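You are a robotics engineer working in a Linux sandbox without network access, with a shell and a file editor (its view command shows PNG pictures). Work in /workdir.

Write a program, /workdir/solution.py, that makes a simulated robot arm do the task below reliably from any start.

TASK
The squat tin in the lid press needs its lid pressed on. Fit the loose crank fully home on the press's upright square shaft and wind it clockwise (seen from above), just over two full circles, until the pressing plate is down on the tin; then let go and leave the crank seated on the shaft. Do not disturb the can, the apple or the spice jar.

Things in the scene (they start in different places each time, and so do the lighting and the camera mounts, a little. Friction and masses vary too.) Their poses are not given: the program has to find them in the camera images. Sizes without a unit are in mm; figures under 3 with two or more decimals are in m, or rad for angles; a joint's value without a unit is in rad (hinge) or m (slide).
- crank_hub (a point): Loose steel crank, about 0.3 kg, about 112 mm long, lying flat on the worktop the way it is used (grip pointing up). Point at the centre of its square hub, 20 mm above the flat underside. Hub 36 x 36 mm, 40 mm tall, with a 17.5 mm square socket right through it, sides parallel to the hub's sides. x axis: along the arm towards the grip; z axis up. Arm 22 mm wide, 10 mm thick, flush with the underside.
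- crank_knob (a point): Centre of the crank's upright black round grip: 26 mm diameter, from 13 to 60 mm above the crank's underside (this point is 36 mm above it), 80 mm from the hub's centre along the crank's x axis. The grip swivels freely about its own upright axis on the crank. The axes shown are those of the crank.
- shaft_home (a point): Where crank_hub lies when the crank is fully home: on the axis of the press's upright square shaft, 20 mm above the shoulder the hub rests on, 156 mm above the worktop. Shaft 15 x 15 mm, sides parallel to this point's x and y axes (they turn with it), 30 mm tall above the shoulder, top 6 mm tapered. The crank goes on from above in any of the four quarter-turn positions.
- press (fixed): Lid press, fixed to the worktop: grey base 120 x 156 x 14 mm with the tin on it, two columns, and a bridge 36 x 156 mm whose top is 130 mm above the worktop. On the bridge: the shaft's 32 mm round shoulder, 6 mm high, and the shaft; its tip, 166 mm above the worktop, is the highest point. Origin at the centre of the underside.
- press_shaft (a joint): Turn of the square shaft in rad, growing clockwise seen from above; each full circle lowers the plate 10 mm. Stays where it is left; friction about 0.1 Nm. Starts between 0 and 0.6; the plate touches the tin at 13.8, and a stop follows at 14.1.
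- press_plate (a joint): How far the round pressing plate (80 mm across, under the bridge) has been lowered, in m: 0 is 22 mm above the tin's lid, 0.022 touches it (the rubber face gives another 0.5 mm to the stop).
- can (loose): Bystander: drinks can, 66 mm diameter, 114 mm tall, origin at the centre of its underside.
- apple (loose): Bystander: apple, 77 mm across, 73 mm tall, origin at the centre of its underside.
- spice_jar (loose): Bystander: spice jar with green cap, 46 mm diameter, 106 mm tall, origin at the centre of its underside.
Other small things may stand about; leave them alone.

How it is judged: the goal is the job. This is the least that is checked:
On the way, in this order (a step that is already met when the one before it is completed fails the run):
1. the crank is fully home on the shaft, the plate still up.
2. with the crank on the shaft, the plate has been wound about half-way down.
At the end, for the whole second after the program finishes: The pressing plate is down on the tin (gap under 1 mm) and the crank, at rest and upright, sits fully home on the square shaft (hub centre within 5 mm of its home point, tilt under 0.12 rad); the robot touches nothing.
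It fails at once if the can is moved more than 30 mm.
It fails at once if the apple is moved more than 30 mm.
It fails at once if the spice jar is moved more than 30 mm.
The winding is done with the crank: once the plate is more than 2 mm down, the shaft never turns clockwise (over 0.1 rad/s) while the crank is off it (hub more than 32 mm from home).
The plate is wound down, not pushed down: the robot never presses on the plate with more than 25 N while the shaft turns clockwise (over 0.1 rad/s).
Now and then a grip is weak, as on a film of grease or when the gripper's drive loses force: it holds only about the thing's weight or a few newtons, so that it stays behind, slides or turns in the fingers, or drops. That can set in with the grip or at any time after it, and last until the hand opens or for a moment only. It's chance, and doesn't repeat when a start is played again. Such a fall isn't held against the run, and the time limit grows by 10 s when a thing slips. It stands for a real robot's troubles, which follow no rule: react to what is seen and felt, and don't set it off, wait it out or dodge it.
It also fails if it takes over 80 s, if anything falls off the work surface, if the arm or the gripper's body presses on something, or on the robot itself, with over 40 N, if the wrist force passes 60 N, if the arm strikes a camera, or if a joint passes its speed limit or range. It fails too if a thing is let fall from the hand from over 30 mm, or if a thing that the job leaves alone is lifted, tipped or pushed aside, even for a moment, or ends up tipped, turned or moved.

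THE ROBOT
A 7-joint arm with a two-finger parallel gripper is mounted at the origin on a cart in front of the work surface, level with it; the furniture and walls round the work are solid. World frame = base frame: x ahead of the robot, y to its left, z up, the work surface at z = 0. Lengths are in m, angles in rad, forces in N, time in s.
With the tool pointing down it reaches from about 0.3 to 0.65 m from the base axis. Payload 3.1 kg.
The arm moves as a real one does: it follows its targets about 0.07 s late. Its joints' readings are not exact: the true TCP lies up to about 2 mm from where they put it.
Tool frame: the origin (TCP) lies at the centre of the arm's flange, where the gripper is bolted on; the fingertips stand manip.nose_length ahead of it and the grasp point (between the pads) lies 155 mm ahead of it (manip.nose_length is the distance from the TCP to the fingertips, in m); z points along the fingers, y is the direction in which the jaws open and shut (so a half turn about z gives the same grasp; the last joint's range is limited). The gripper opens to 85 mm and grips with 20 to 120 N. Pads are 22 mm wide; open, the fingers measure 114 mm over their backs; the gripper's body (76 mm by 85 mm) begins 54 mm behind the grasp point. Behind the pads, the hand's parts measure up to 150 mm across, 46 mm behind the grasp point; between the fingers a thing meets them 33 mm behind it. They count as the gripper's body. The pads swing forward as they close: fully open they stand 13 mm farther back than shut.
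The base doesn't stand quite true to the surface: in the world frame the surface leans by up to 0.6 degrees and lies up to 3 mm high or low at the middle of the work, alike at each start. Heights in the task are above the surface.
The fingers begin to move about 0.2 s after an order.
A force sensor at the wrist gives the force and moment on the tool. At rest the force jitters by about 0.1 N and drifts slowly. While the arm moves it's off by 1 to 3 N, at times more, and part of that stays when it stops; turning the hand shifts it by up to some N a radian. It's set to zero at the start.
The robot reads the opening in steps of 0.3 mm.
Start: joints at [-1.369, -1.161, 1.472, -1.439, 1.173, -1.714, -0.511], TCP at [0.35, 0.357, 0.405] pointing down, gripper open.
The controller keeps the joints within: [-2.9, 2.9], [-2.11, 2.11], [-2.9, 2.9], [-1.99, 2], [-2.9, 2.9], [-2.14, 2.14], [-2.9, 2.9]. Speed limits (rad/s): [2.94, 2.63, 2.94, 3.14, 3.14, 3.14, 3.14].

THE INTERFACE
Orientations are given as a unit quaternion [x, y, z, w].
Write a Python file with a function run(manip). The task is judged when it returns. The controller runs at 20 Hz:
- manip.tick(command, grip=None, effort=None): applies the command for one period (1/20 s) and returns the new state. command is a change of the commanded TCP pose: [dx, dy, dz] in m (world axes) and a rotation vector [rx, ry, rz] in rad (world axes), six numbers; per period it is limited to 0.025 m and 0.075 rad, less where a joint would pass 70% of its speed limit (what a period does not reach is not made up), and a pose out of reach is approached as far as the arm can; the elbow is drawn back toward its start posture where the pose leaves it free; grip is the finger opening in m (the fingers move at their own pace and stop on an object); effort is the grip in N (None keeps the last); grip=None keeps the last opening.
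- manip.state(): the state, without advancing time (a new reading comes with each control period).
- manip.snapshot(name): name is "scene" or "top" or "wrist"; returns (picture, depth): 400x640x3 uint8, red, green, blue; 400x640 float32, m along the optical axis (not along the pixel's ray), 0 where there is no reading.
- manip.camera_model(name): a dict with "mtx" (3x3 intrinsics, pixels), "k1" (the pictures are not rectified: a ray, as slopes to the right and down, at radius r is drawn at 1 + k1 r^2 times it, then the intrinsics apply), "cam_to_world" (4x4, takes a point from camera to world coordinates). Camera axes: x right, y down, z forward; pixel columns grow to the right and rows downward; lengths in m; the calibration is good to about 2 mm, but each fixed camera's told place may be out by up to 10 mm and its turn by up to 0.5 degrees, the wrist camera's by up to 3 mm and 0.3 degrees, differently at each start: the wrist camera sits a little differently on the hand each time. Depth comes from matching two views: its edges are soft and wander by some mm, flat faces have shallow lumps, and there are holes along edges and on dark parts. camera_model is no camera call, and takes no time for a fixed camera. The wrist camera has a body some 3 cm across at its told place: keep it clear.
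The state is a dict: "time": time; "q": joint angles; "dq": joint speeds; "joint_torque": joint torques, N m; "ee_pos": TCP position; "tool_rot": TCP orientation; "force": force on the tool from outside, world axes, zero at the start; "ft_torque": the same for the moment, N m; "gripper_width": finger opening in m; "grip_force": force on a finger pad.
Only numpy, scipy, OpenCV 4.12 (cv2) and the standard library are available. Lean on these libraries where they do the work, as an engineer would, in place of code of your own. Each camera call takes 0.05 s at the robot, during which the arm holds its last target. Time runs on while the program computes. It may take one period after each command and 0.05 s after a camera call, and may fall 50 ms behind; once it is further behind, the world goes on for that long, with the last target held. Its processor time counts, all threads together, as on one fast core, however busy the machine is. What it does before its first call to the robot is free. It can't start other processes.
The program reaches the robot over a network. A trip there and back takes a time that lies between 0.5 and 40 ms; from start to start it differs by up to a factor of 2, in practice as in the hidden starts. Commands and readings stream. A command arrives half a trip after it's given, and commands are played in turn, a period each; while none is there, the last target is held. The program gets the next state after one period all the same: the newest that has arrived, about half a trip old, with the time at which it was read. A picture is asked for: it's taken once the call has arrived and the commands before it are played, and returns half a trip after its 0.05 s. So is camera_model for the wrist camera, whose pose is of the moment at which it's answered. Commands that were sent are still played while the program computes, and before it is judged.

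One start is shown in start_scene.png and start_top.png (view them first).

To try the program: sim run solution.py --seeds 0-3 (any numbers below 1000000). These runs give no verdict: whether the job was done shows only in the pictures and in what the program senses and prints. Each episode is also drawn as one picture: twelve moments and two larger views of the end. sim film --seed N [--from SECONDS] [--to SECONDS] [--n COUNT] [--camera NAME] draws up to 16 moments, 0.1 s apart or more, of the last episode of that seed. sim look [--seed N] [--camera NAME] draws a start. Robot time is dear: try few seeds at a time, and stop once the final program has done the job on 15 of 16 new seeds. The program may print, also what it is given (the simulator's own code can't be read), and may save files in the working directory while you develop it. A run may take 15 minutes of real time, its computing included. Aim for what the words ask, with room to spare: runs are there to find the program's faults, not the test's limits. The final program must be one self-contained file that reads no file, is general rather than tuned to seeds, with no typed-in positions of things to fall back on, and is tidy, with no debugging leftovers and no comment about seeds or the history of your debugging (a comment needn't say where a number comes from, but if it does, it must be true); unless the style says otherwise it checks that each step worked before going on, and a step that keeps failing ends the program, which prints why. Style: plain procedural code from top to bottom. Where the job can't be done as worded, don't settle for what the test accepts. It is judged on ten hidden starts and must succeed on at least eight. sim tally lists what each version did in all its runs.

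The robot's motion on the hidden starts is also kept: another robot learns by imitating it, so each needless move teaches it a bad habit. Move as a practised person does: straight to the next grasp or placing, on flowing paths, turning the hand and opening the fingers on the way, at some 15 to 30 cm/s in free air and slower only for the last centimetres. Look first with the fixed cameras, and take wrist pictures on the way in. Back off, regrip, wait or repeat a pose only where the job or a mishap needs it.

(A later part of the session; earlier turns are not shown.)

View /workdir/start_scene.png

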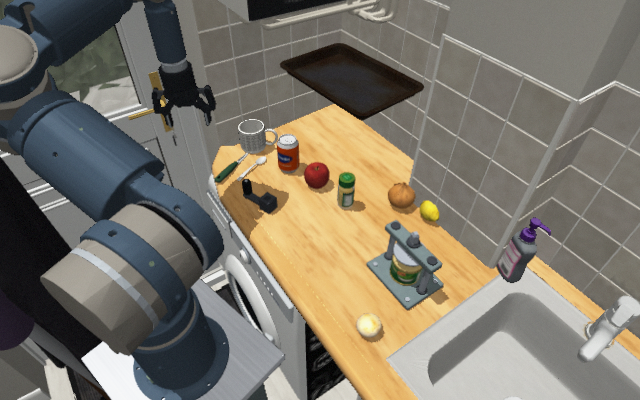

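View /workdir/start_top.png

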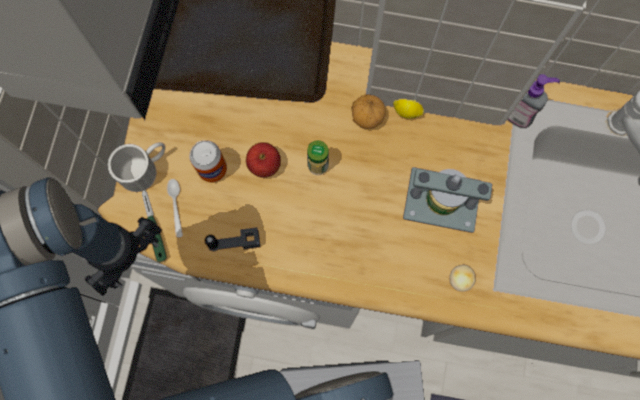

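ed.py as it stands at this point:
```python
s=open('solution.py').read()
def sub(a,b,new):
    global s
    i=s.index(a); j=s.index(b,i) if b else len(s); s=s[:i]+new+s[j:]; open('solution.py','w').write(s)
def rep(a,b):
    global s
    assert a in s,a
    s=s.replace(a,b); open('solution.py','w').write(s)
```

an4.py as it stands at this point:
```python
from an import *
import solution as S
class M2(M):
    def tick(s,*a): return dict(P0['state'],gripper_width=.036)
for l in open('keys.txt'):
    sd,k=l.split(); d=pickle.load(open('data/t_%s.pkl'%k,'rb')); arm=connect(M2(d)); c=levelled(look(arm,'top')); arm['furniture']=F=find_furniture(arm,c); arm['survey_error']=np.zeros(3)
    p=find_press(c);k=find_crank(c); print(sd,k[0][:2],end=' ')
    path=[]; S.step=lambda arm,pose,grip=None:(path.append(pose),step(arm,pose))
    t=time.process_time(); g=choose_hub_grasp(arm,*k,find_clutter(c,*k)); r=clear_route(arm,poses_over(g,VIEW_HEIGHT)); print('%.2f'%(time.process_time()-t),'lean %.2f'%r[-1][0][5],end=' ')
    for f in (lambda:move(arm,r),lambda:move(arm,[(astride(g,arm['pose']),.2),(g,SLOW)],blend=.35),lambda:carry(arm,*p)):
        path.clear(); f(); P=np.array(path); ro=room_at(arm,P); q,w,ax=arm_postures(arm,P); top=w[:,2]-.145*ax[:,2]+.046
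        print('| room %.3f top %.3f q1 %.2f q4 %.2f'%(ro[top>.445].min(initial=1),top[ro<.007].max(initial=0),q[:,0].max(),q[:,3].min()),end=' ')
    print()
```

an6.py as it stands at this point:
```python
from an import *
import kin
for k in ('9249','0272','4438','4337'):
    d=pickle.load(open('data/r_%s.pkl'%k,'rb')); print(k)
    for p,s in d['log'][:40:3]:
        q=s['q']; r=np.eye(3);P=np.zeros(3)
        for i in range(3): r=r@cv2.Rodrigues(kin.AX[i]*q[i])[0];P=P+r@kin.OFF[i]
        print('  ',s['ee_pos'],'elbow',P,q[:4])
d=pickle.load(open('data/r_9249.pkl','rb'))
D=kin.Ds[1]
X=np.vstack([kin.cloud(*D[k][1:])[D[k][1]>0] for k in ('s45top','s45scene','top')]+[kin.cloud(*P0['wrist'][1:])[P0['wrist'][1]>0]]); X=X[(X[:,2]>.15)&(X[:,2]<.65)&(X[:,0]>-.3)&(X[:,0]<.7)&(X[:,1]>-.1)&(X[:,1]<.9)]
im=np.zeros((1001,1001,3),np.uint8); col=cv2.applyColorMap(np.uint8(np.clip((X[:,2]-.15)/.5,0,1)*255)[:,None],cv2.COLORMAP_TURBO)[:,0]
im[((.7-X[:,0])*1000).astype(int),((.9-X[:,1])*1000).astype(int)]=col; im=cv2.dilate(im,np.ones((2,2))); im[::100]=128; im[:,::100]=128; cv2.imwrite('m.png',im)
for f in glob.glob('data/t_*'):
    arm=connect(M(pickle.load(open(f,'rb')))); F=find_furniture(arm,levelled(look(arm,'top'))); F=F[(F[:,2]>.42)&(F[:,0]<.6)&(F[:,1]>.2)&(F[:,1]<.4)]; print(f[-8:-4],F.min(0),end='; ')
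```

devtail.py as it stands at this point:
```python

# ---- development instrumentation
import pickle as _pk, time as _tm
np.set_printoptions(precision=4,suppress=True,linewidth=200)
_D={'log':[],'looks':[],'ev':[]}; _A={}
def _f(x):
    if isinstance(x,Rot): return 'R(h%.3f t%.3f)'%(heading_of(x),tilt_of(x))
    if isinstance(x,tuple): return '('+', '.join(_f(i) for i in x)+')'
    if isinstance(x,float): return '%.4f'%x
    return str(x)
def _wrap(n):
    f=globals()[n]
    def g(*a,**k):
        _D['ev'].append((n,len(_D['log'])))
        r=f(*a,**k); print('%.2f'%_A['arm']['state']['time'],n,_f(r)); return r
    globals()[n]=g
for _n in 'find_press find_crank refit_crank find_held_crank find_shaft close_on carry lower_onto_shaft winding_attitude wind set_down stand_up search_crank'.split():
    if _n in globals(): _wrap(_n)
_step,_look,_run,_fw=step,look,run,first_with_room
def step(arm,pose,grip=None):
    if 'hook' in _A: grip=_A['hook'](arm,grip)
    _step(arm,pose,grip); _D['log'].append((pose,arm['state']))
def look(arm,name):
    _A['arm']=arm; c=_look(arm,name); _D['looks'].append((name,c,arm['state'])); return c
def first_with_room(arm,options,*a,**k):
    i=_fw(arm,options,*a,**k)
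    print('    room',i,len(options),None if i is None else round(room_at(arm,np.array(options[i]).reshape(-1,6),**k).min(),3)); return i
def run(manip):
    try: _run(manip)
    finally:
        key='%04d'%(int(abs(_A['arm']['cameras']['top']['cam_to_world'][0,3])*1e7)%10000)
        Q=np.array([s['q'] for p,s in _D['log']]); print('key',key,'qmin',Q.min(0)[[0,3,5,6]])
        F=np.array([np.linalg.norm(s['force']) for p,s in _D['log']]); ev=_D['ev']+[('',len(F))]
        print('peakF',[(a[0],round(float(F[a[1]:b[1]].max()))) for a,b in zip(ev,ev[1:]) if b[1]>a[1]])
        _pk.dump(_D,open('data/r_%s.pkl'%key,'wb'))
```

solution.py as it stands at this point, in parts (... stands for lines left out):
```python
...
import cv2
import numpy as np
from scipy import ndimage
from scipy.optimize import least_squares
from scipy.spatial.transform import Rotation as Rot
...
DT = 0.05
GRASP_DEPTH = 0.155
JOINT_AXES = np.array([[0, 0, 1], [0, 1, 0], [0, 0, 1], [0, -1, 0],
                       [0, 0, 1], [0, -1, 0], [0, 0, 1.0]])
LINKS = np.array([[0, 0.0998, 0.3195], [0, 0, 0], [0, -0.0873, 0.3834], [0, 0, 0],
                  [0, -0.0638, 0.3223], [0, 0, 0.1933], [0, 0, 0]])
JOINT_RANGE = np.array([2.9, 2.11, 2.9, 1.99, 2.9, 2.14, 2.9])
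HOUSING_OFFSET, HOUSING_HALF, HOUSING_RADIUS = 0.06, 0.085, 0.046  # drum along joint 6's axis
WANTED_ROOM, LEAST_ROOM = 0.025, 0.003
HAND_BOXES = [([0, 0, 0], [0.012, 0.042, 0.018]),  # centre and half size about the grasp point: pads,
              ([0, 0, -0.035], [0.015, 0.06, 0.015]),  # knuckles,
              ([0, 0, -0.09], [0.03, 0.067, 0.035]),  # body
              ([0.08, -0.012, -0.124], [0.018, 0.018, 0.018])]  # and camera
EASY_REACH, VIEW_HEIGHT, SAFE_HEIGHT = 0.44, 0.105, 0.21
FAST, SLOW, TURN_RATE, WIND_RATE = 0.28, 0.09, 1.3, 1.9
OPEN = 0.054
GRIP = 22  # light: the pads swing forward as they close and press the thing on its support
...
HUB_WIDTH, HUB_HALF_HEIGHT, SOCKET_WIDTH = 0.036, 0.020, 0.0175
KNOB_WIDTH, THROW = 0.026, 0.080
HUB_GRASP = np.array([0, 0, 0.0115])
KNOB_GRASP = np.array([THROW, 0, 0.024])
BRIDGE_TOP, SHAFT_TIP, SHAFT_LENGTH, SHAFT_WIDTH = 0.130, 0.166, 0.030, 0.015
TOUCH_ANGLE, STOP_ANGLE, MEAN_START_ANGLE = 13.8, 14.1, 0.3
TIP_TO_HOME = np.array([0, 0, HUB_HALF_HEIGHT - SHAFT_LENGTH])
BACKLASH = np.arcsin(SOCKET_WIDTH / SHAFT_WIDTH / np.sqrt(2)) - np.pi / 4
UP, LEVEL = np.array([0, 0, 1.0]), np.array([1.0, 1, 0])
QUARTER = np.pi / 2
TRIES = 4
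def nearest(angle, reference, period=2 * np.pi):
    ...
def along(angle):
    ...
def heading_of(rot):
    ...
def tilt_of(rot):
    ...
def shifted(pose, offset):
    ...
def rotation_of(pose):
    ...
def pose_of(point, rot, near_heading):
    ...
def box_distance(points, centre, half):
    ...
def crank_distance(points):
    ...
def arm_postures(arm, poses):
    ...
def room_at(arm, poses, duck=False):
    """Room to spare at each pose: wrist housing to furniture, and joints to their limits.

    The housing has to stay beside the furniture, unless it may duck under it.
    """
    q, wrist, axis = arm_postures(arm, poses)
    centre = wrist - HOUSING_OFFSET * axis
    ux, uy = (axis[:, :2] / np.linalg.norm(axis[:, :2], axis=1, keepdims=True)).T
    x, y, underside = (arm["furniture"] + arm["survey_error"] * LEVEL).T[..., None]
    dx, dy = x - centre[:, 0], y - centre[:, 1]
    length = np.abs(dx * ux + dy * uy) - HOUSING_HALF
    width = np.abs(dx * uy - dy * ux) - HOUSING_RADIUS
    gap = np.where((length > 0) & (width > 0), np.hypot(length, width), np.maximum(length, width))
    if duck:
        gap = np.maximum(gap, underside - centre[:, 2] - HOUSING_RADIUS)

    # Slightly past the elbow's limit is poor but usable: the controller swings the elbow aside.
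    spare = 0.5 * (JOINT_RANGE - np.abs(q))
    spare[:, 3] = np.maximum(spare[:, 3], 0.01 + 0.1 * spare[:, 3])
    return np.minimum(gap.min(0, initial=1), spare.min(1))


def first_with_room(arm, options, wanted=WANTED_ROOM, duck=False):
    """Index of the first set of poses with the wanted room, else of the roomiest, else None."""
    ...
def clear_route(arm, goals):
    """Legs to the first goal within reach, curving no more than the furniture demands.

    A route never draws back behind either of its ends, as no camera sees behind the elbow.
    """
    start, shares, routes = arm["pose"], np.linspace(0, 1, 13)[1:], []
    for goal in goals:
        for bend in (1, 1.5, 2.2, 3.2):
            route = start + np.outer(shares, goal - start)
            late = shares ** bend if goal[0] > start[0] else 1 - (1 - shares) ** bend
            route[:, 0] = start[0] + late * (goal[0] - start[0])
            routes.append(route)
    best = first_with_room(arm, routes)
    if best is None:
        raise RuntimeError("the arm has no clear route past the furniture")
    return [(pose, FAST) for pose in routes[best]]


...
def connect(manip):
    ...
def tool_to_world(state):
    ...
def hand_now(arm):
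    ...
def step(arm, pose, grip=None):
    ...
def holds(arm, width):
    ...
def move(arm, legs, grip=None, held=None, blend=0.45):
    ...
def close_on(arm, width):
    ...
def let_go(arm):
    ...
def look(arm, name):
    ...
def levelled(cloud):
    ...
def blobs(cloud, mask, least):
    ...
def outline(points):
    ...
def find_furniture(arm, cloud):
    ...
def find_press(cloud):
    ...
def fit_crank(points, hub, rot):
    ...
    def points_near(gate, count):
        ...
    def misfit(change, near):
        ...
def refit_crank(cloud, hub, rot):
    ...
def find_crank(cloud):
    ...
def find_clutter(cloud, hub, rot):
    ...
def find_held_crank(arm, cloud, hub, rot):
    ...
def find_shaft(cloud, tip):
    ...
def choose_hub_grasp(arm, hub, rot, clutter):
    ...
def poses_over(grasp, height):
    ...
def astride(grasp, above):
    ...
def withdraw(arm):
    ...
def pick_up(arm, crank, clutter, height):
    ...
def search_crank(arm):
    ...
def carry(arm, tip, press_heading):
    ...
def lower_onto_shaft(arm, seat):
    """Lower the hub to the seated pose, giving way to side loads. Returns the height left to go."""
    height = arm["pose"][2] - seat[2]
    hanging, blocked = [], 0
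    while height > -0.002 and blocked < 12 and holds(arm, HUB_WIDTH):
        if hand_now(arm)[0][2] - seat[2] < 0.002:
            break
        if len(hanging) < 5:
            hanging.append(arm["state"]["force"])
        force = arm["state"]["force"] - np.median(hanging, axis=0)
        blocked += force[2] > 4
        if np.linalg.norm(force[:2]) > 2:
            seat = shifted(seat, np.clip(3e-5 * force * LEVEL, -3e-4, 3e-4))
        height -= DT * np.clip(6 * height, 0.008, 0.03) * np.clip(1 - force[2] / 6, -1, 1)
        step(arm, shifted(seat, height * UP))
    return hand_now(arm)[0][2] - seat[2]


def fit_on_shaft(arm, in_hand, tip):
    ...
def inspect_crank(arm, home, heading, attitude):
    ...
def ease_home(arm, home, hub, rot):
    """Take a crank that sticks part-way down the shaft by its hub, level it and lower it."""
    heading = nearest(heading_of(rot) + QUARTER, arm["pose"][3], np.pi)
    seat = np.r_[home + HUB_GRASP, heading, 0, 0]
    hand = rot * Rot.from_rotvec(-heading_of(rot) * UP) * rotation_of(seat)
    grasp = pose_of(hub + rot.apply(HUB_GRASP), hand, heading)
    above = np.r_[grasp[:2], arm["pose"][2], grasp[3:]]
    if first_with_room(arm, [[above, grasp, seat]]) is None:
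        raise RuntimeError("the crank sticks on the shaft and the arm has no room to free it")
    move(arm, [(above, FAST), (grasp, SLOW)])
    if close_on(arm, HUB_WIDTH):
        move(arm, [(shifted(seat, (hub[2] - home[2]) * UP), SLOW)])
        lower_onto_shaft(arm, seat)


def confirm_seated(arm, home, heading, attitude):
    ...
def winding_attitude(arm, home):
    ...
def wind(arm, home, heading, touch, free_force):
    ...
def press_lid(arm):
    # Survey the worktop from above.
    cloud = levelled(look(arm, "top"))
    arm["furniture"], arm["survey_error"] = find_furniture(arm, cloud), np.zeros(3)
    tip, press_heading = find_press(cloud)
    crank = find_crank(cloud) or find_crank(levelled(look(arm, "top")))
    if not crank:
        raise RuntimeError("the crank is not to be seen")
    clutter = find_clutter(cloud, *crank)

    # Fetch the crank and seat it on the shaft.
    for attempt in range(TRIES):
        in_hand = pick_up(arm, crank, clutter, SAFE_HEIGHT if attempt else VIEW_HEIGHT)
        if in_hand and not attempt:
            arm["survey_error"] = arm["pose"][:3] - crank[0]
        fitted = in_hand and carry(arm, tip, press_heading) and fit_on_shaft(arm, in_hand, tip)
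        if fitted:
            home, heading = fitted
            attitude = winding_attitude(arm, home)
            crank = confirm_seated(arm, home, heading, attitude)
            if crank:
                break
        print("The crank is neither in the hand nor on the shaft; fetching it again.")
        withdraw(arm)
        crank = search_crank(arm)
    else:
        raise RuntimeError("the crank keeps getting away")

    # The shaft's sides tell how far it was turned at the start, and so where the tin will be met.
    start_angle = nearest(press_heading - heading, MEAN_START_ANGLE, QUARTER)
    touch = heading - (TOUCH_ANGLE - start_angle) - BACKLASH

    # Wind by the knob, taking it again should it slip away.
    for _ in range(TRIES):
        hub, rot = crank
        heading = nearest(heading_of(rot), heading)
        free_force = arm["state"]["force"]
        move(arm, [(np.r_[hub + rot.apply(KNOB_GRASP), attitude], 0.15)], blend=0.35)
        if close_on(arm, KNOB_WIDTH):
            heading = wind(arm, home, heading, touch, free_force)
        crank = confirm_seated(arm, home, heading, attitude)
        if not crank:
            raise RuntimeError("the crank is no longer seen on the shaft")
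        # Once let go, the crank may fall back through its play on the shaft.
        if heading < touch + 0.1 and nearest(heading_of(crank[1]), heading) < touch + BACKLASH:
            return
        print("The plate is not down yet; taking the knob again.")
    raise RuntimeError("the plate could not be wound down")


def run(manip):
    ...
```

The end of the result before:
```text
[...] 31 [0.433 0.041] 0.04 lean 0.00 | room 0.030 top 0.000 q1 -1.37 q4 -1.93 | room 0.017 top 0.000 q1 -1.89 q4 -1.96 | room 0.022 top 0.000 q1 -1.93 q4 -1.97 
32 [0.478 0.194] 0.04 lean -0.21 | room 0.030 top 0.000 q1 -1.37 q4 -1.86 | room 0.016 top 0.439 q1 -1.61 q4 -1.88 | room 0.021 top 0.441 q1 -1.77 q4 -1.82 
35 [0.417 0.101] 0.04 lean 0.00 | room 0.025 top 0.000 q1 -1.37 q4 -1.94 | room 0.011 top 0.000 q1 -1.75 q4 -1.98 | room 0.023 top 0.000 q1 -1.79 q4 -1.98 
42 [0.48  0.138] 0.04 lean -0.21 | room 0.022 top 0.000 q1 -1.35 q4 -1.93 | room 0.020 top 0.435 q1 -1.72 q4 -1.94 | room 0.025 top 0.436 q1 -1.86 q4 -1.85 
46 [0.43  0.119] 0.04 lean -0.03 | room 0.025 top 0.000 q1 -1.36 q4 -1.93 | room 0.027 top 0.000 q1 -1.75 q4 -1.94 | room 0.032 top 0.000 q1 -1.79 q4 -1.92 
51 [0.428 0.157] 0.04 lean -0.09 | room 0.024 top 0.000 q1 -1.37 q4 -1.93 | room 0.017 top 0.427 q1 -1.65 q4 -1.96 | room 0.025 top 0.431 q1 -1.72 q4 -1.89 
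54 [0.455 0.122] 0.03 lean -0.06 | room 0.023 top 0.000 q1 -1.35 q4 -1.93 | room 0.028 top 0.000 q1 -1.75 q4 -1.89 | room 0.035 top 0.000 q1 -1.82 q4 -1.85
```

```bash
cd /workdir; python3 - <<'E'
from ed import *
rep("            route[:, 0] = start[0] + late * (goal[0] - start[0])\n","            route[:, [0, 5]] = (start + np.outer(late, goal - start))[:, [0, 5]]\n")
rep('''    """Legs to the first goal within reach, curving no more than the furniture demands.

    A route never draws back behind either of its ends, as no camera sees behind the elbow.
    """''','''    """Legs to the first goal with a clear way there, holding back in x as the furniture demands."""''')
rep('''    # Slightly past the elbow's limit is poor but usable: the controller swings the elbow aside.
    spare = 0.5 * (JOINT_RANGE - np.abs(q))
''','''    spare = 0.5 * (JOINT_RANGE - np.abs(q))
    # No camera sees behind the resting elbow, so joint 1 must not swing back past its start.
    spare[:, 0] = np.minimum(spare[:, 0], WANTED_ROOM + 0.003 + arm["start_q"][0] - q[:, 0])
    # Slightly past the elbow's limit is poor but usable: the controller swings the elbow aside.
''')
E
sed -i "s/'qmin',Q.min(0)\[\[0,3,5,6\]\]/'q1',Q[:,0].min().round(3),Q[:,0].max().round(3),'q4',Q[:,3].min().round(3)/" devtail.py
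python3 an4.py | cut -c1-75; python3 -c "
import pickle
print(pickle.load(open('data/r_9249.pkl','rb'))['log'][-1][1]['q'])"
cat > go.sh <<'E'
cat solution.py devtail.py $2 > dev.py; sim run dev.py --seeds $1 > out.txt; grep -v "room\|drawn\|find_press\|close_on True\|printed:\|winding_attitude \[\|carry True" out.txt | sed 's/(forces smoothed.*limit)//'
E
sh go.sh 32,13,42,28
```

```text
7 [0.476 0.032] 0.04 lean -0.09 | room 0.028 top 0.000 q1 -1.37 q4 -1.91 | 
9 [0.488 0.162] 0.04 lean -0.27 | room 0.028 top 0.000 q1 -1.37 q4 -1.92 | 
10 [0.427 0.138] 0.04 lean -0.06 | room 0.025 top 0.000 q1 -1.37 q4 -1.92 |
11 [0.464 0.04 ] 0.04 lean -0.09 | room 0.026 top 0.000 q1 -1.37 q4 -1.93 |
13 [0.484 0.127] 0.04 lean -0.21 | room 0.028 top 0.000 q1 -1.37 q4 -1.92 |
15 [0.426 0.141] 0.04 lean -0.06 | room 0.024 top 0.000 q1 -1.37 q4 -1.92 |
17 [0.434 0.1  ] 0.04 lean -0.03 | room 0.024 top 0.000 q1 -1.37 q4 -1.92 |
20 [0.422 0.035] 0.04 lean 0.00 | room 0.015 top 0.000 q1 -1.37 q4 -1.96 | 
22 [0.473 0.153] 0.04 lean -0.24 | room 0.018 top 0.000 q1 -1.37 q4 -1.95 |
28 [0.437 0.176] 0.04 lean -0.15 | room 0.026 top 0.000 q1 -1.37 q4 -1.94 |
29 [0.415 0.092] 0.04 lean 0.00 | room 0.025 top 0.000 q1 -1.37 q4 -1.93 | 
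31 [0.433 0.041] 0.04 lean 0.00 | room 0.028 top 0.000 q1 -1.37 q4 -1.93 | 
32 [0.478 0.194] 0.04 lean -0.21 | room 0.028 top 0.000 q1 -1.37 q4 -1.86 |
35 [0.417 0.101] 0.04 lean 0.00 | room 0.025 top 0.000 q1 -1.37 q4 -1.94 | 
42 [0.48  0.138] 0.04 lean -0.21 | room 0.021 top 0.000 q1 -1.37 q4 -1.92 |
46 [0.43  0.119] 0.04 lean -0.06 | room 0.024 top 0.000 q1 -1.37 q4 -1.93 |
51 [0.428 0.157] 0.04 lean -0.09 | room 0.024 top 0.000 q1 -1.37 q4 -1.93 |
54 [0.455 0.122] 0.04 lean -0.12 | room 0.027 top 0.000 q1 -1.37 q4 -1.93 |
[-1.32389404 -1.16563618  1.45195071 -1.6026055   1.17309383 -1.65713077
 -0.66776068]
seed 32: ran (20.83 s, 0.21 s of it while the program computed)
  peaks : {'wrist_N': 23.58, 'joint_speed': 0.39}
    0.10 find_crank ([0.4778 0.1933 0.02  ], R(h2.553 t0.000))
    1.73 refit_crank ([0.4776 0.1746 0.0177], R(h2.518 t0.012))
    5.52 find_shaft ([ 0.4873 -0.2007  0.1635], 2.5460)
    5.52 find_held_crank ([0.0027 0.0006 0.0091], R(h-1.573 t3.137))
    7.77 lower_onto_shaft 0.0019
    9.14 refit_crank ([ 0.4873 -0.1989  0.1546], R(h0.970 t0.103))
    18.09 wind -12.7245
    19.48 refit_crank ([ 0.4884 -0.2002  0.1547], R(h-0.097 t0.032))
    Done: the plate is down on the tin and the crank is seated on the shaft.
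    key 0811 q1 -2.77 -1.369 q4 -1.908
    peakF [('find_crank', 2), ('refit_crank', 2), ('close_on', 2), ('carry', 5), ('find_held_crank', 4), ('lower_onto_shaft', 4), ('winding_attitude', 3), ('refit_crank', 1), ('close_on', 8), ('wind', 25)]
seed 13: ran (21.63 s, 0.18 s of it while the program computed)
  peaks : {'wrist_N': 27.58, 'joint_speed': 0.34}
    0.11 find_crank ([0.4854 0.1266 0.02  ], R(h2.671 t0.000))
    1.88 refit_crank ([0.4787 0.1209 0.0184], R(h2.653 t0.016))
    5.62 find_shaft ([ 0.5213 -0.168   0.1636], 1.2902)
    5.62 find_held_crank ([0.0021 0.0026 0.0098], R(h-1.575 t3.130))
    7.92 lower_onto_shaft 0.0014
    9.47 refit_crank ([ 0.5225 -0.1653  0.1549], R(h1.291 t0.042))
    18.88 wind -12.7918
    20.27 refit_crank ([ 0.5244 -0.1659  0.1551], R(h-0.199 t0.019))
    Done: the plate is down on the tin and the crank is seated on the shaft.
    key 9249 q1 -2.697 -1.369 q4 -1.967
    peakF [('find_crank', 2), ('refit_crank', 2), ('close_on', 4), ('carry', 6), ('find_held_crank', 5), ('lower_onto_shaft', 14), ('winding_attitude', 17), ('refit_crank', 2), ('close_on', 5), ('wind', 29)]
seed 42: ran (21.46 s, 0.2 s of it while the program computed)
  peaks : {'wrist_N': 26.72, 'joint_speed': 0.38}
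    0.12 find_crank ([0.4787 0.1377 0.02  ], R(h1.391 t0.000))
    1.96 refit_crank ([0.4776 0.1459 0.0179], R(h1.399 t0.003))
    5.75 find_shaft ([ 0.5195 -0.2156  0.1638], 1.7326)
    5.75 find_held_crank ([-0.0008 -0.0001  0.0103], R(h-1.577 t3.140))
    8.00 lower_onto_shaft 0.0019
    9.44 refit_crank ([ 0.5195 -0.2151  0.153 ], R(h1.728 t0.020))
    18.69 wind -12.3288
    20.09 refit_crank ([ 0.5191 -0.216   0.1539], R(h0.272 t0.023))
    Done: the plate is down on the tin and the crank is seated on the shaft.
    key 2884 q1 -2.822 -1.368 q4 -1.939
    peakF [('find_crank', 2), ('refit_crank', 2), ('close_on', 2), ('carry', 6), ('find_held_crank', 5), ('lower_onto_shaft', 4), ('winding_attitude', 7), ('refit_crank', 1), ('close_on', 3), ('wind', 28)]
seed 28: ran (21.58 s, 0.17 s of it while the program computed)
  peaks : {'wrist_N': 31.81, 'joint_speed': 0.39}
    0.12 find_crank ([0.437  0.1758 0.02  ], R(h2.094 t0.000))
    1.68 refit_crank ([0.4402 0.163  0.0165], R(h2.049 t0.010))
    5.17 find_shaft ([ 0.5234 -0.1627  0.1616], 1.0423)
    5.17 find_held_crank ([ 0.0003 -0.0001  0.0107], R(h-1.573 t3.135))
    7.62 lower_onto_shaft 0.0015
    9.32 refit_crank ([ 0.5252 -0.1614  0.153 ], R(h1.061 t0.053))
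    18.82 wind -13.0196
    20.22 refit_crank ([ 0.5255 -0.1621  0.1532], R(h-0.383 t0.028))
    Done: the plate is down on the tin and the crank is seated on the shaft.
    key 1231 q1 -2.69 -1.369 q4 -1.977
    peakF [('find_crank', 2), ('refit_crank', 2), ('close_on', 14), ('carry', 35), ('find_held_crank', 4), ('lower_onto_shaft', 9), ('winding_attitude', 5), ('refit_crank', 1), ('close_on', 2), ('wind', 34)]
4 run
```

```bash
cd /workdir; cat > hook1.py <<'E'
_done={}
def _hook(arm,grip):
    n,i=_D['ev'][-1]; k=len(_D['log'])-i
    for name,at in _WHEN:
        if n==name and k==at and name not in _done: _done[name]=1; print('INJECT',name); return .05
    return grip
_A['hook']=_hook
E
(cat hook1.py; echo "_WHEN=[('carry',1),('lower_onto_shaft',13),('wind',50)]") > h.py; sh go.sh 2,22 h.py
(cat hook1.py; echo "_WHEN=[('carry',17)]") > h.py; sh go.sh 3 h.py
```

```text
seed 2: ran (26.76 s, 0.22 s of it while the program computed)
  peaks : {'wrist_N': 35.28, 'joint_speed': 0.33}
    0.12 find_crank ([0.4723 0.0602 0.02  ], R(h1.659 t0.000))
    2.10 refit_crank ([0.4609 0.0578 0.0171], R(h1.637 t0.008))
    INJECT carry
    3.90 carry False
    The crank is neither in the hand nor on the shaft; fetching it again.
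    4.89 find_crank ([0.4621 0.0474 0.02  ], R(h1.626 t0.000))
    4.89 search_crank ([0.4621 0.0474 0.02  ], R(h1.626 t0.000))
    5.88 refit_crank ([0.4606 0.0476 0.0178], R(h1.650 t0.006))
    9.68 find_shaft ([ 0.4904 -0.2324  0.1628], 0.8403)
    9.68 find_held_crank ([-0.0003  0.0015  0.0118], R(h-1.572 t3.141))
    INJECT lower_onto_shaft
    11.23 lower_onto_shaft 0.0193
    12.33 refit_crank ([ 0.4913 -0.2295  0.1542], R(h0.818 t0.093))
    INJECT wind
    16.33 wind -3.7799
    17.23 refit_crank ([ 0.4909 -0.2308  0.1534], R(h2.416 t0.047))
    The plate is not down yet; taking the knob again.
    23.98 wind -12.9347
    25.37 refit_crank ([ 0.4916 -0.231   0.1533], R(h-0.339 t0.032))
    Done: the plate is down on the tin and the crank is seated on the shaft.
    key 4277 q1 -2.803 -1.368 q4 -1.876
    peakF [('find_crank', 2), ('refit_crank', 2), ('close_on', 11), ('carry', 4), ('search_crank', 0), ('find_crank', 2), ('refit_crank', 2), ('close_on', 23), ('carry', 23), ('find_held_crank', 4), ('lower_onto_shaft', 5), ('winding_attitude', 3), ('refit_crank', 2), ('close_on', 5), ('wind', 28), ('refit_crank', 1), ('close_on', 2), ('wind', 36)]
seed 22: ran (27.45 s, 0.26 s of it while the program computed)
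  peaks : {'wrist_N': 31.33, 'joint_speed': 0.36}
    0.12 find_crank ([0.4742 0.1521 0.02  ], R(h1.287 t0.000))
    1.84 refit_crank ([0.4771 0.1584 0.0163], R(h1.281 t0.010))
    INJECT carry
    3.84 carry False
    The crank is neither in the hand nor on the shaft; fetching it again.
    4.98 find_crank ([0.473  0.1445 0.02  ], R(h1.258 t0.000))
    4.98 search_crank ([0.473  0.1445 0.02  ], R(h1.258 t0.000))
    6.04 refit_crank ([0.4727 0.1456 0.0162], R(h1.291 t0.011))
    10.44 find_shaft ([ 0.4972 -0.2464  0.163 ], 1.4394)
    10.44 find_held_crank ([0.0022 0.0016 0.0107], R(h-1.567 t3.138))
    INJECT lower_onto_shaft
    12.04 lower_onto_shaft 0.0199
    13.14 refit_crank ([ 0.4977 -0.2436  0.153 ], R(h1.434 t0.086))
    INJECT wind
    17.14 wind -3.1119
    18.08 refit_crank ([ 0.4974 -0.245   0.153 ], R(h2.995 t0.020))
    The plate is not down yet; taking the knob again.
    24.68 wind -12.3412
    26.07 refit_crank ([ 0.4982 -0.2442  0.1528], R(h0.253 t0.032))
    Done: the plate is down on the tin and the crank is seated on the shaft.
    key 6465 q1 -2.866 -1.369 q4 -1.986
    peakF [('find_crank', 2), ('refit_crank', 3), ('close_on', 3), ('carry', 3), ('search_crank', 1), ('find_crank', 2), ('refit_crank', 2), ('close_on', 6), ('carry', 4), ('find_held_crank', 3), ('lower_onto_shaft', 4), ('winding_attitude', 3), ('refit_crank', 2), ('close_on', 8), ('wind', 27), ('refit_crank', 2), ('close_on', 2), ('wind', 33)]
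2 run
seed 3: ran (24.89 s, 0.19 s of it while the program computed)
  peaks : {'wrist_N': 27.61, 'joint_speed': 0.36}
    0.12 find_crank ([0.4455 0.0939 0.02  ], R(h2.376 t0.000))
    1.94 refit_crank ([0.4465 0.1018 0.0185], R(h2.372 t0.014))
    INJECT carry
    4.54 carry False
    The crank is neither in the hand nor on the shaft; fetching it again.
    4.78 find_crank ([ 0.4453 -0.065   0.02  ], R(h1.876 t0.000))
    4.78 search_crank ([ 0.4453 -0.065   0.02  ], R(h1.876 t0.000))
    5.42 refit_crank ([ 0.4448 -0.065   0.0187], R(h1.893 t0.009))
    9.07 find_shaft ([ 0.4846 -0.2414  0.1648], 1.6140)
    9.07 find_held_crank ([-0.0008  0.0012  0.0109], R(h-1.571 t3.135))
    11.32 lower_onto_shaft 0.0016
    12.72 refit_crank ([ 0.4846 -0.2397  0.154 ], R(h1.613 t0.023))
    22.12 wind -12.4702
    23.52 refit_crank ([ 0.4852 -0.2398  0.1554], R(h0.209 t0.049))
    Done: the plate is down on the tin and the crank is seated on the shaft.
    key 1844 q1 -2.862 -1.368 q4 -1.926
    peakF [('find_crank', 2), ('refit_crank', 2), ('close_on', 2), ('carry', 4), ('search_crank', 1), ('find_crank', 1), ('refit_crank', 2), ('close_on', 22), ('carry', 18), ('find_held_crank', 4), ('lower_onto_shaft', 4), ('winding_attitude', 3), ('refit_crank', 2), ('close_on', 7), ('wind', 32)]
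1 run
```

```bash
cd /workdir; python3 - <<'E'
from ed import *
rep('''    for attempt in range(TRIES):
        in_hand = pick_up(arm, crank, clutter, SAFE_HEIGHT if attempt else VIEW_HEIGHT)''','''    height = VIEW_HEIGHT
    for attempt in range(TRIES):
        in_hand = pick_up(arm, crank, clutter, height)''')
rep('''        crank = search_crank(arm)
''','''        crank = search_crank(arm)
        by_press = min(np.linalg.norm(point[:2] - tip[:2]) for point in (crank[0], arm["pose"])) < 0.2
        height = SAFE_HEIGHT if by_press else VIEW_HEIGHT
''')
E
(cat hook1.py; cat <<'E'
_WHEN=[('carry',12)]
_n={'fc':0,'fs':0,'ic':0}
_fc,_fs,_ic=find_crank,find_shaft,inspect_crank
def find_crank(c):
    _n['fc']+=1; r=_fc(c); return None if _n['fc'] in (2,3,4) else r
def find_shaft(*a):
    _n['fs']+=1; t,h=_fs(*a); return (t+[0,.008,0] if _n['fs']==1 else t),h
def inspect_crank(*a):
    _n['ic']+=1; t,h=_ic(*a); return (t+[0,0,.005] if _n['ic']==1 else t),h
E
) > h.py; sh go.sh 4,5 h.py
```

```text
seed 4: ran (37.13 s, 0.32 s of it while the program computed)
  peaks : {'wrist_N': 52.16, 'joint_speed': 0.42}
    0.11 find_crank ([0.4359 0.1523 0.02  ], R(h2.618 t0.000))
    1.76 refit_crank ([0.4435 0.1499 0.0146], R(h2.598 t0.011))
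    INJECT carry
    4.12 carry False
    The crank is neither in the hand nor on the shaft; fetching it again.
    4.35 find_crank ([0.4677 0.0395 0.02  ], R(h2.184 t0.000))
    4.44 find_crank ([0.4579 0.0386 0.02  ], R(h2.209 t0.000))
    4.53 find_crank ([0.4492 0.0373 0.02  ], R(h2.112 t0.000))
    6.31 find_crank ([0.4573 0.0405 0.02  ], R(h2.204 t0.000))
    6.31 search_crank ([0.4573 0.0405 0.02  ], R(h2.204 t0.000))
    8.32 refit_crank ([0.4669 0.0384 0.0146], R(h2.198 t0.012))
    11.65 find_shaft ([ 0.5265 -0.2071  0.1601], 0.7939)
    11.65 find_held_crank ([-0.0008  0.0012  0.0103], R(h-1.570 t3.136))
    13.75 lower_onto_shaft 0.0272
    The hub caught on the shaft; looking again.
    14.98 find_shaft ([ 0.5275 -0.2074  0.1608], 0.8012)
    14.98 find_held_crank ([-0.0003  0.0003  0.01  ], R(h-1.575 t3.110))
    17.43 lower_onto_shaft 0.0020
    19.23 refit_crank ([ 0.5293 -0.2066  0.152 ], R(h0.781 t0.077))
    The crank sits high on the shaft; easing it home.
    23.32 lower_onto_shaft 0.0016
    25.11 refit_crank ([ 0.5288 -0.2066  0.1524], R(h0.782 t0.102))
    34.36 wind -12.9846
    35.74 refit_crank ([ 0.5287 -0.2072  0.1518], R(h-0.296 t0.042))
    Done: the plate is down on the tin and the crank is seated on the shaft.
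    key 4778 q1 -2.813 -1.368 q4 -1.933
    peakF [('find_crank', 2), ('refit_crank', 2), ('close_on', 4), ('carry', 5), ('search_crank', 1), ('find_crank', 2), ('find_crank', 2), ('refit_crank', 2), ('close_on', 28), ('carry', 10), ('find_held_crank', 4), ('lower_onto_shaft', 18), ('find_held_crank', 4), ('lower_onto_shaft', 19), ('winding_attitude', 4), ('refit_crank', 1), ('close_on', 54), ('lower_onto_shaft', 44), ('refit_crank', 1), ('close_on', 2), ('wind', 27)]
seed 5: ran (36.74 s, 0.28 s of it while the program computed)
  peaks : {'wrist_N': 46.07, 'joint_speed': 0.34}
    0.12 find_crank ([0.4413 0.0907 0.02  ], R(h1.261 t0.000))
    2.02 refit_crank ([0.4437 0.0904 0.0164], R(h1.277 t0.007))
    INJECT carry
    4.38 carry False
    The crank is neither in the hand nor on the shaft; fetching it again.
    4.62 find_crank ([ 0.4431 -0.0025  0.02  ], R(h1.122 t0.000))
    4.71 find_crank ([ 0.4421 -0.0009  0.02  ], R(h1.136 t0.000))
    4.80 find_crank ([ 0.4382 -0.0029  0.02  ], R(h1.112 t0.000))
    6.65 find_crank ([ 0.4374 -0.0021  0.02  ], R(h1.148 t0.000))
    6.65 search_crank ([ 0.4374 -0.0021  0.02  ], R(h1.148 t0.000))
    8.59 refit_crank ([ 0.442  -0.0011  0.0167], R(h1.142 t0.008))
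    12.18 find_shaft ([ 0.5211 -0.1742  0.1625], 1.3064)
    12.18 find_held_crank ([0.     0.0019 0.0112], R(h-1.572 t3.134))
    14.33 lower_onto_shaft 0.0272
    The hub caught on the shaft; looking again.
    15.53 find_shaft ([ 0.5221 -0.1723  0.1617], 1.3003)
    15.53 find_held_crank ([0.0001 0.0003 0.0091], R(h-1.571 t3.124))
    18.07 lower_onto_shaft 0.0014
    19.62 refit_crank ([ 0.5226 -0.17    0.1523], R(h1.305 t0.008))
    The crank sits high on the shaft; easing it home.
    22.98 lower_onto_shaft 0.0038
    24.52 refit_crank ([ 0.5231 -0.1702  0.1524], R(h1.329 t0.007))
    33.92 wind -12.7714
    35.32 refit_crank ([ 0.5237 -0.1708  0.1532], R(h-0.152 t0.023))
    Done: the plate is down on the tin and the crank is seated on the shaft.
    key 3010 q1 -2.708 -1.368 q4 -1.928
    peakF [('find_crank', 2), ('refit_crank', 2), ('close_on', 16), ('carry', 17), ('search_crank', 1), ('find_crank', 2), ('find_crank', 2), ('refit_crank', 2), ('close_on', 16), ('carry', 6), ('find_held_crank', 4), ('lower_onto_shaft', 51), ('find_held_crank', 4), ('lower_onto_shaft', 8), ('winding_attitude', 11), ('refit_crank', 2), ('close_on', 35), ('lower_onto_shaft', 47), ('refit_crank', 1), ('close_on', 5), ('wind', 30)]
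2 run
```

```bash
cd /workdir; python3 - <<'E'
from ed import *
rep('''        height -= DT * np.clip(6 * height, 0.008, 0.03) * np.clip(1 - force[2] / 6, -1, 1)
''','''        speed = 0.02 if abs(height - SHAFT_LENGTH + 0.002) < 0.004 else np.clip(6 * height, 0.008, 0.03)
        height -= DT * speed * np.clip(1 - force[2] / 6, -3, 1)
''')
rep("    seat = np.r_[home + HUB_GRASP, heading, 0, 0]","    seat = np.r_[hub * LEVEL + home * UP + HUB_GRASP, heading, 0, 0]")
rep("(hub[2] - home[2]) * UP), SLOW)])","(hub[2] - home[2] + 0.002) * UP), SLOW)])")
E
sh go.sh 100-107
```

```text
seed 100: ran (21.75 s, 0.21 s of it while the program computed)
  peaks : {'wrist_N': 27.56, 'joint_speed': 0.42}
    0.10 find_crank ([0.4508 0.1336 0.02  ], R(h2.325 t0.000))
    1.83 refit_crank ([0.4543 0.1472 0.0172], R(h2.296 t0.013))
    5.31 find_shaft ([ 0.5198 -0.1957  0.1627], 0.5190)
    5.31 find_held_crank ([0.0015 0.0007 0.0096], R(h-1.573 t3.130))
    7.71 lower_onto_shaft 0.0016
    9.69 refit_crank ([ 0.5206 -0.1972  0.1546], R(h0.516 t0.125))
    18.99 wind -13.0189
    20.38 refit_crank ([ 0.5211 -0.1972  0.1538], R(h-0.398 t0.025))
    Done: the plate is down on the tin and the crank is seated on the shaft.
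    key 8742 q1 -2.779 -1.368 q4 -1.93
    peakF [('find_crank', 2), ('refit_crank', 2), ('close_on', 8), ('carry', 5), ('find_held_crank', 4), ('lower_onto_shaft', 6), ('winding_attitude', 13), ('refit_crank', 2), ('close_on', 2), ('wind', 29)]
seed 101: ran (21.47 s, 0.16 s of it while the program computed)
  peaks : {'wrist_N': 32.23, 'joint_speed': 0.39}
    0.12 find_crank ([0.4742 0.1574 0.02  ], R(h2.760 t0.000))
    1.81 refit_crank ([0.4757 0.1584 0.0183], R(h2.759 t0.014))
    5.55 find_shaft ([ 0.5257 -0.227   0.1642], 1.4816)
    5.55 find_held_crank ([0.0028 0.0014 0.0098], R(h-1.574 t3.130))
    7.85 lower_onto_shaft 0.0015
    9.29 refit_crank ([ 0.526  -0.2245  0.1549], R(h1.489 t0.059))
    18.69 wind -12.4317
    20.09 refit_crank ([ 0.5268 -0.2254  0.1551], R(h0.206 t0.045))
    Done: the plate is down on the tin and the crank is seated on the shaft.
    key 1828 q1 -2.851 -1.369 q4 -1.944
    peakF [('find_crank', 2), ('refit_crank', 2), ('close_on', 3), ('carry', 4), ('find_held_crank', 3), ('lower_onto_shaft', 3), ('winding_attitude', 3), ('refit_crank', 1), ('close_on', 7), ('wind', 33)]
seed 102: ran (21.17 s, 0.22 s of it while the program computed)
  peaks : {'wrist_N': 24.6, 'joint_speed': 0.39}
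    0.12 find_crank ([0.4579 0.1709 0.02  ], R(h2.817 t0.000))
    1.77 refit_crank ([0.449  0.1641 0.0138], R(h2.792 t0.012))
    5.52 find_shaft ([ 0.4884 -0.199   0.1595], 0.9836)
    5.52 find_held_crank ([0.0024 0.0005 0.0102], R(h-1.570 t3.129))
    7.82 lower_onto_shaft 0.0016
    9.21 refit_crank ([ 0.4888 -0.1985  0.1505], R(h0.987 t0.085))
    18.41 wind -12.7644
    19.81 refit_crank ([ 0.4893 -0.199   0.1507], R(h-0.113 t0.031))
    Done: the plate is down on the tin and the crank is seated on the shaft.
    key 5494 q1 -2.767 -1.368 q4 -1.95
    peakF [('find_crank', 2), ('refit_crank', 2), ('close_on', 32), ('carry', 5), ('find_held_crank', 5), ('lower_onto_shaft', 4), ('winding_attitude', 11), ('refit_crank', 1), ('close_on', 8), ('wind', 26)]
seed 103: ran (21.47 s, 0.21 s of it while the program computed)
  peaks : {'wrist_N': 23.22, 'joint_speed': 0.32}
    0.10 find_crank ([0.4277 0.0893 0.02  ], R(h2.334 t0.000))
    1.95 refit_crank ([0.426  0.0712 0.0172], R(h2.318 t0.010))
    5.53 find_shaft ([ 0.4947 -0.2452  0.1632], 3.0084)
    5.53 find_held_crank ([-0.0002  0.0026  0.0101], R(h-1.573 t3.137))
    8.23 lower_onto_shaft 0.0020
    9.67 refit_crank ([ 0.4944 -0.24    0.153 ], R(h1.437 t0.013))
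    18.77 wind -12.2037
    20.10 refit_crank ([ 0.4942 -0.2402  0.1535], R(h0.469 t0.033))
    Done: the plate is down on the tin and the crank is seated on the shaft.
    key 7293 q1 -2.85 -1.368 q4 -1.967
    peakF [('find_crank', 2), ('refit_crank', 1), ('close_on', 2), ('carry', 7), ('find_held_crank', 4), ('lower_onto_shaft', 35), ('winding_attitude', 4), ('refit_crank', 2), ('close_on', 6), ('wind', 21)]
seed 104: ran (21.78 s, 0.12 s of it while the program computed)
  peaks : {'wrist_N': 31.01, 'joint_speed': 0.4}
    0.12 find_crank ([0.4529 0.1449 0.02  ], R(h2.247 t0.000))
    1.83 refit_crank ([0.4636 0.1395 0.0177], R(h2.230 t0.009))
    5.28 find_shaft ([ 0.5202 -0.185   0.1629], 0.9465)
    5.28 find_held_crank ([0.0014 0.0004 0.0098], R(h-1.574 t3.134))
    7.78 lower_onto_shaft 0.0018
    9.52 refit_crank ([ 0.5214 -0.1852  0.1549], R(h0.932 t0.088))
    19.07 wind -12.9372
    20.47 refit_crank ([ 0.5218 -0.1856  0.1543], R(h-0.281 t0.028))
    Done: the plate is down on the tin and the crank is seated on the shaft.
    key 0010 q1 -2.738 -1.368 q4 -1.943
    peakF [('find_crank', 2), ('refit_crank', 2), ('close_on', 22), ('carry', 5), ('find_held_crank', 4), ('lower_onto_shaft', 4), ('winding_attitude', 17), ('refit_crank', 1), ('close_on', 2), ('wind', 33)]
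seed 105: ran (21.21 s, 0.2 s of it while the program computed)
  peaks : {'wrist_N': 27.29, 'joint_speed': 0.32}
    0.12 find_crank ([0.4436 0.1766 0.02  ], R(h2.167 t0.000))
    1.69 refit_crank ([0.4338 0.1605 0.0176], R(h2.183 t0.010))
    5.14 find_shaft ([ 0.5113 -0.1535  0.1628], 1.3555)
    5.14 find_held_crank ([0.0016 0.0036 0.0102], R(h-1.580 t3.132))
    7.54 lower_onto_shaft 0.0014
    9.08 refit_crank ([ 0.5126 -0.1488  0.1536], R(h1.343 t0.060))
    18.43 wind -12.5457
    19.83 refit_crank ([ 0.5133 -0.1492  0.1538], R(h0.057 t0.024))
    Done: the plate is down on the tin and the crank is seated on the shaft.
    key 4974 q1 -2.65 -1.368 q4 -1.937
    peakF [('find_crank', 2), ('refit_crank', 2), ('close_on', 2), ('carry', 5), ('find_held_crank', 5), ('lower_onto_shaft', 4), ('winding_attitude', 8), ('refit_crank', 2), ('close_on', 6), ('wind', 30)]
seed 106: ran (22.1 s, 0.21 s of it while the program computed)
  peaks : {'wrist_N': 23.76, 'joint_speed': 0.37}
    0.09 find_crank ([0.4259 0.0715 0.02  ], R(h1.700 t0.000))
    1.98 refit_crank ([0.428  0.079  0.0186], R(h1.710 t0.008))
    5.57 find_shaft ([ 0.5286 -0.2653  0.1641], 0.9894)
    5.57 find_held_crank ([-0.0006  0.0015  0.0105], R(h-1.572 t3.136))
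    8.82 lower_onto_shaft 0.0015
    10.35 refit_crank ([ 0.5292 -0.262   0.1542], R(h0.971 t0.098))
    19.35 wind -12.6130
    20.73 refit_crank ([ 0.53   -0.2636  0.1544], R(h0.084 t0.042))
    Done: the plate is down on the tin and the crank is seated on the shaft.
    key 2884 q1 -2.835 -1.368 q4 -1.952
    peakF [('find_crank', 2), ('refit_crank', 1), ('close_on', 19), ('carry', 6), ('find_held_crank', 4), ('lower_onto_shaft', 21), ('winding_attitude', 3), ('refit_crank', 2), ('close_on', 7), ('wind', 26)]
seed 107: ran (21.33 s, 0.2 s of it while the program computed)
  peaks : {'wrist_N': 26.34, 'joint_speed': 0.35}
    0.09 find_crank ([0.4254 0.0827 0.02  ], R(h1.472 t0.000))
    1.97 refit_crank ([0.4237 0.0922 0.0164], R(h1.465 t0.013))
    5.55 find_shaft ([ 0.5127 -0.2137  0.1624], 1.4811)
    5.55 find_held_crank ([-0.0006  0.0019  0.011 ], R(h-1.577 t3.134))
    8.10 lower_onto_shaft 0.0015
    9.48 refit_crank ([ 0.514  -0.2102  0.152 ], R(h1.495 t0.048))
    18.58 wind -12.2819
    19.96 refit_crank ([ 0.5135 -0.2112  0.1522], R(h0.334 t0.025))
    Done: the plate is down on the tin and the crank is seated on the shaft.
    key 1465 q1 -2.803 -1.368 q4 -1.957
    peakF [('find_crank', 2), ('refit_crank', 2), ('close_on', 23), ('carry', 21), ('find_held_crank', 4), ('lower_onto_shaft', 17), ('winding_attitude', 4), ('refit_crank', 1), ('close_on', 6), ('wind', 29)]
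8 run
```

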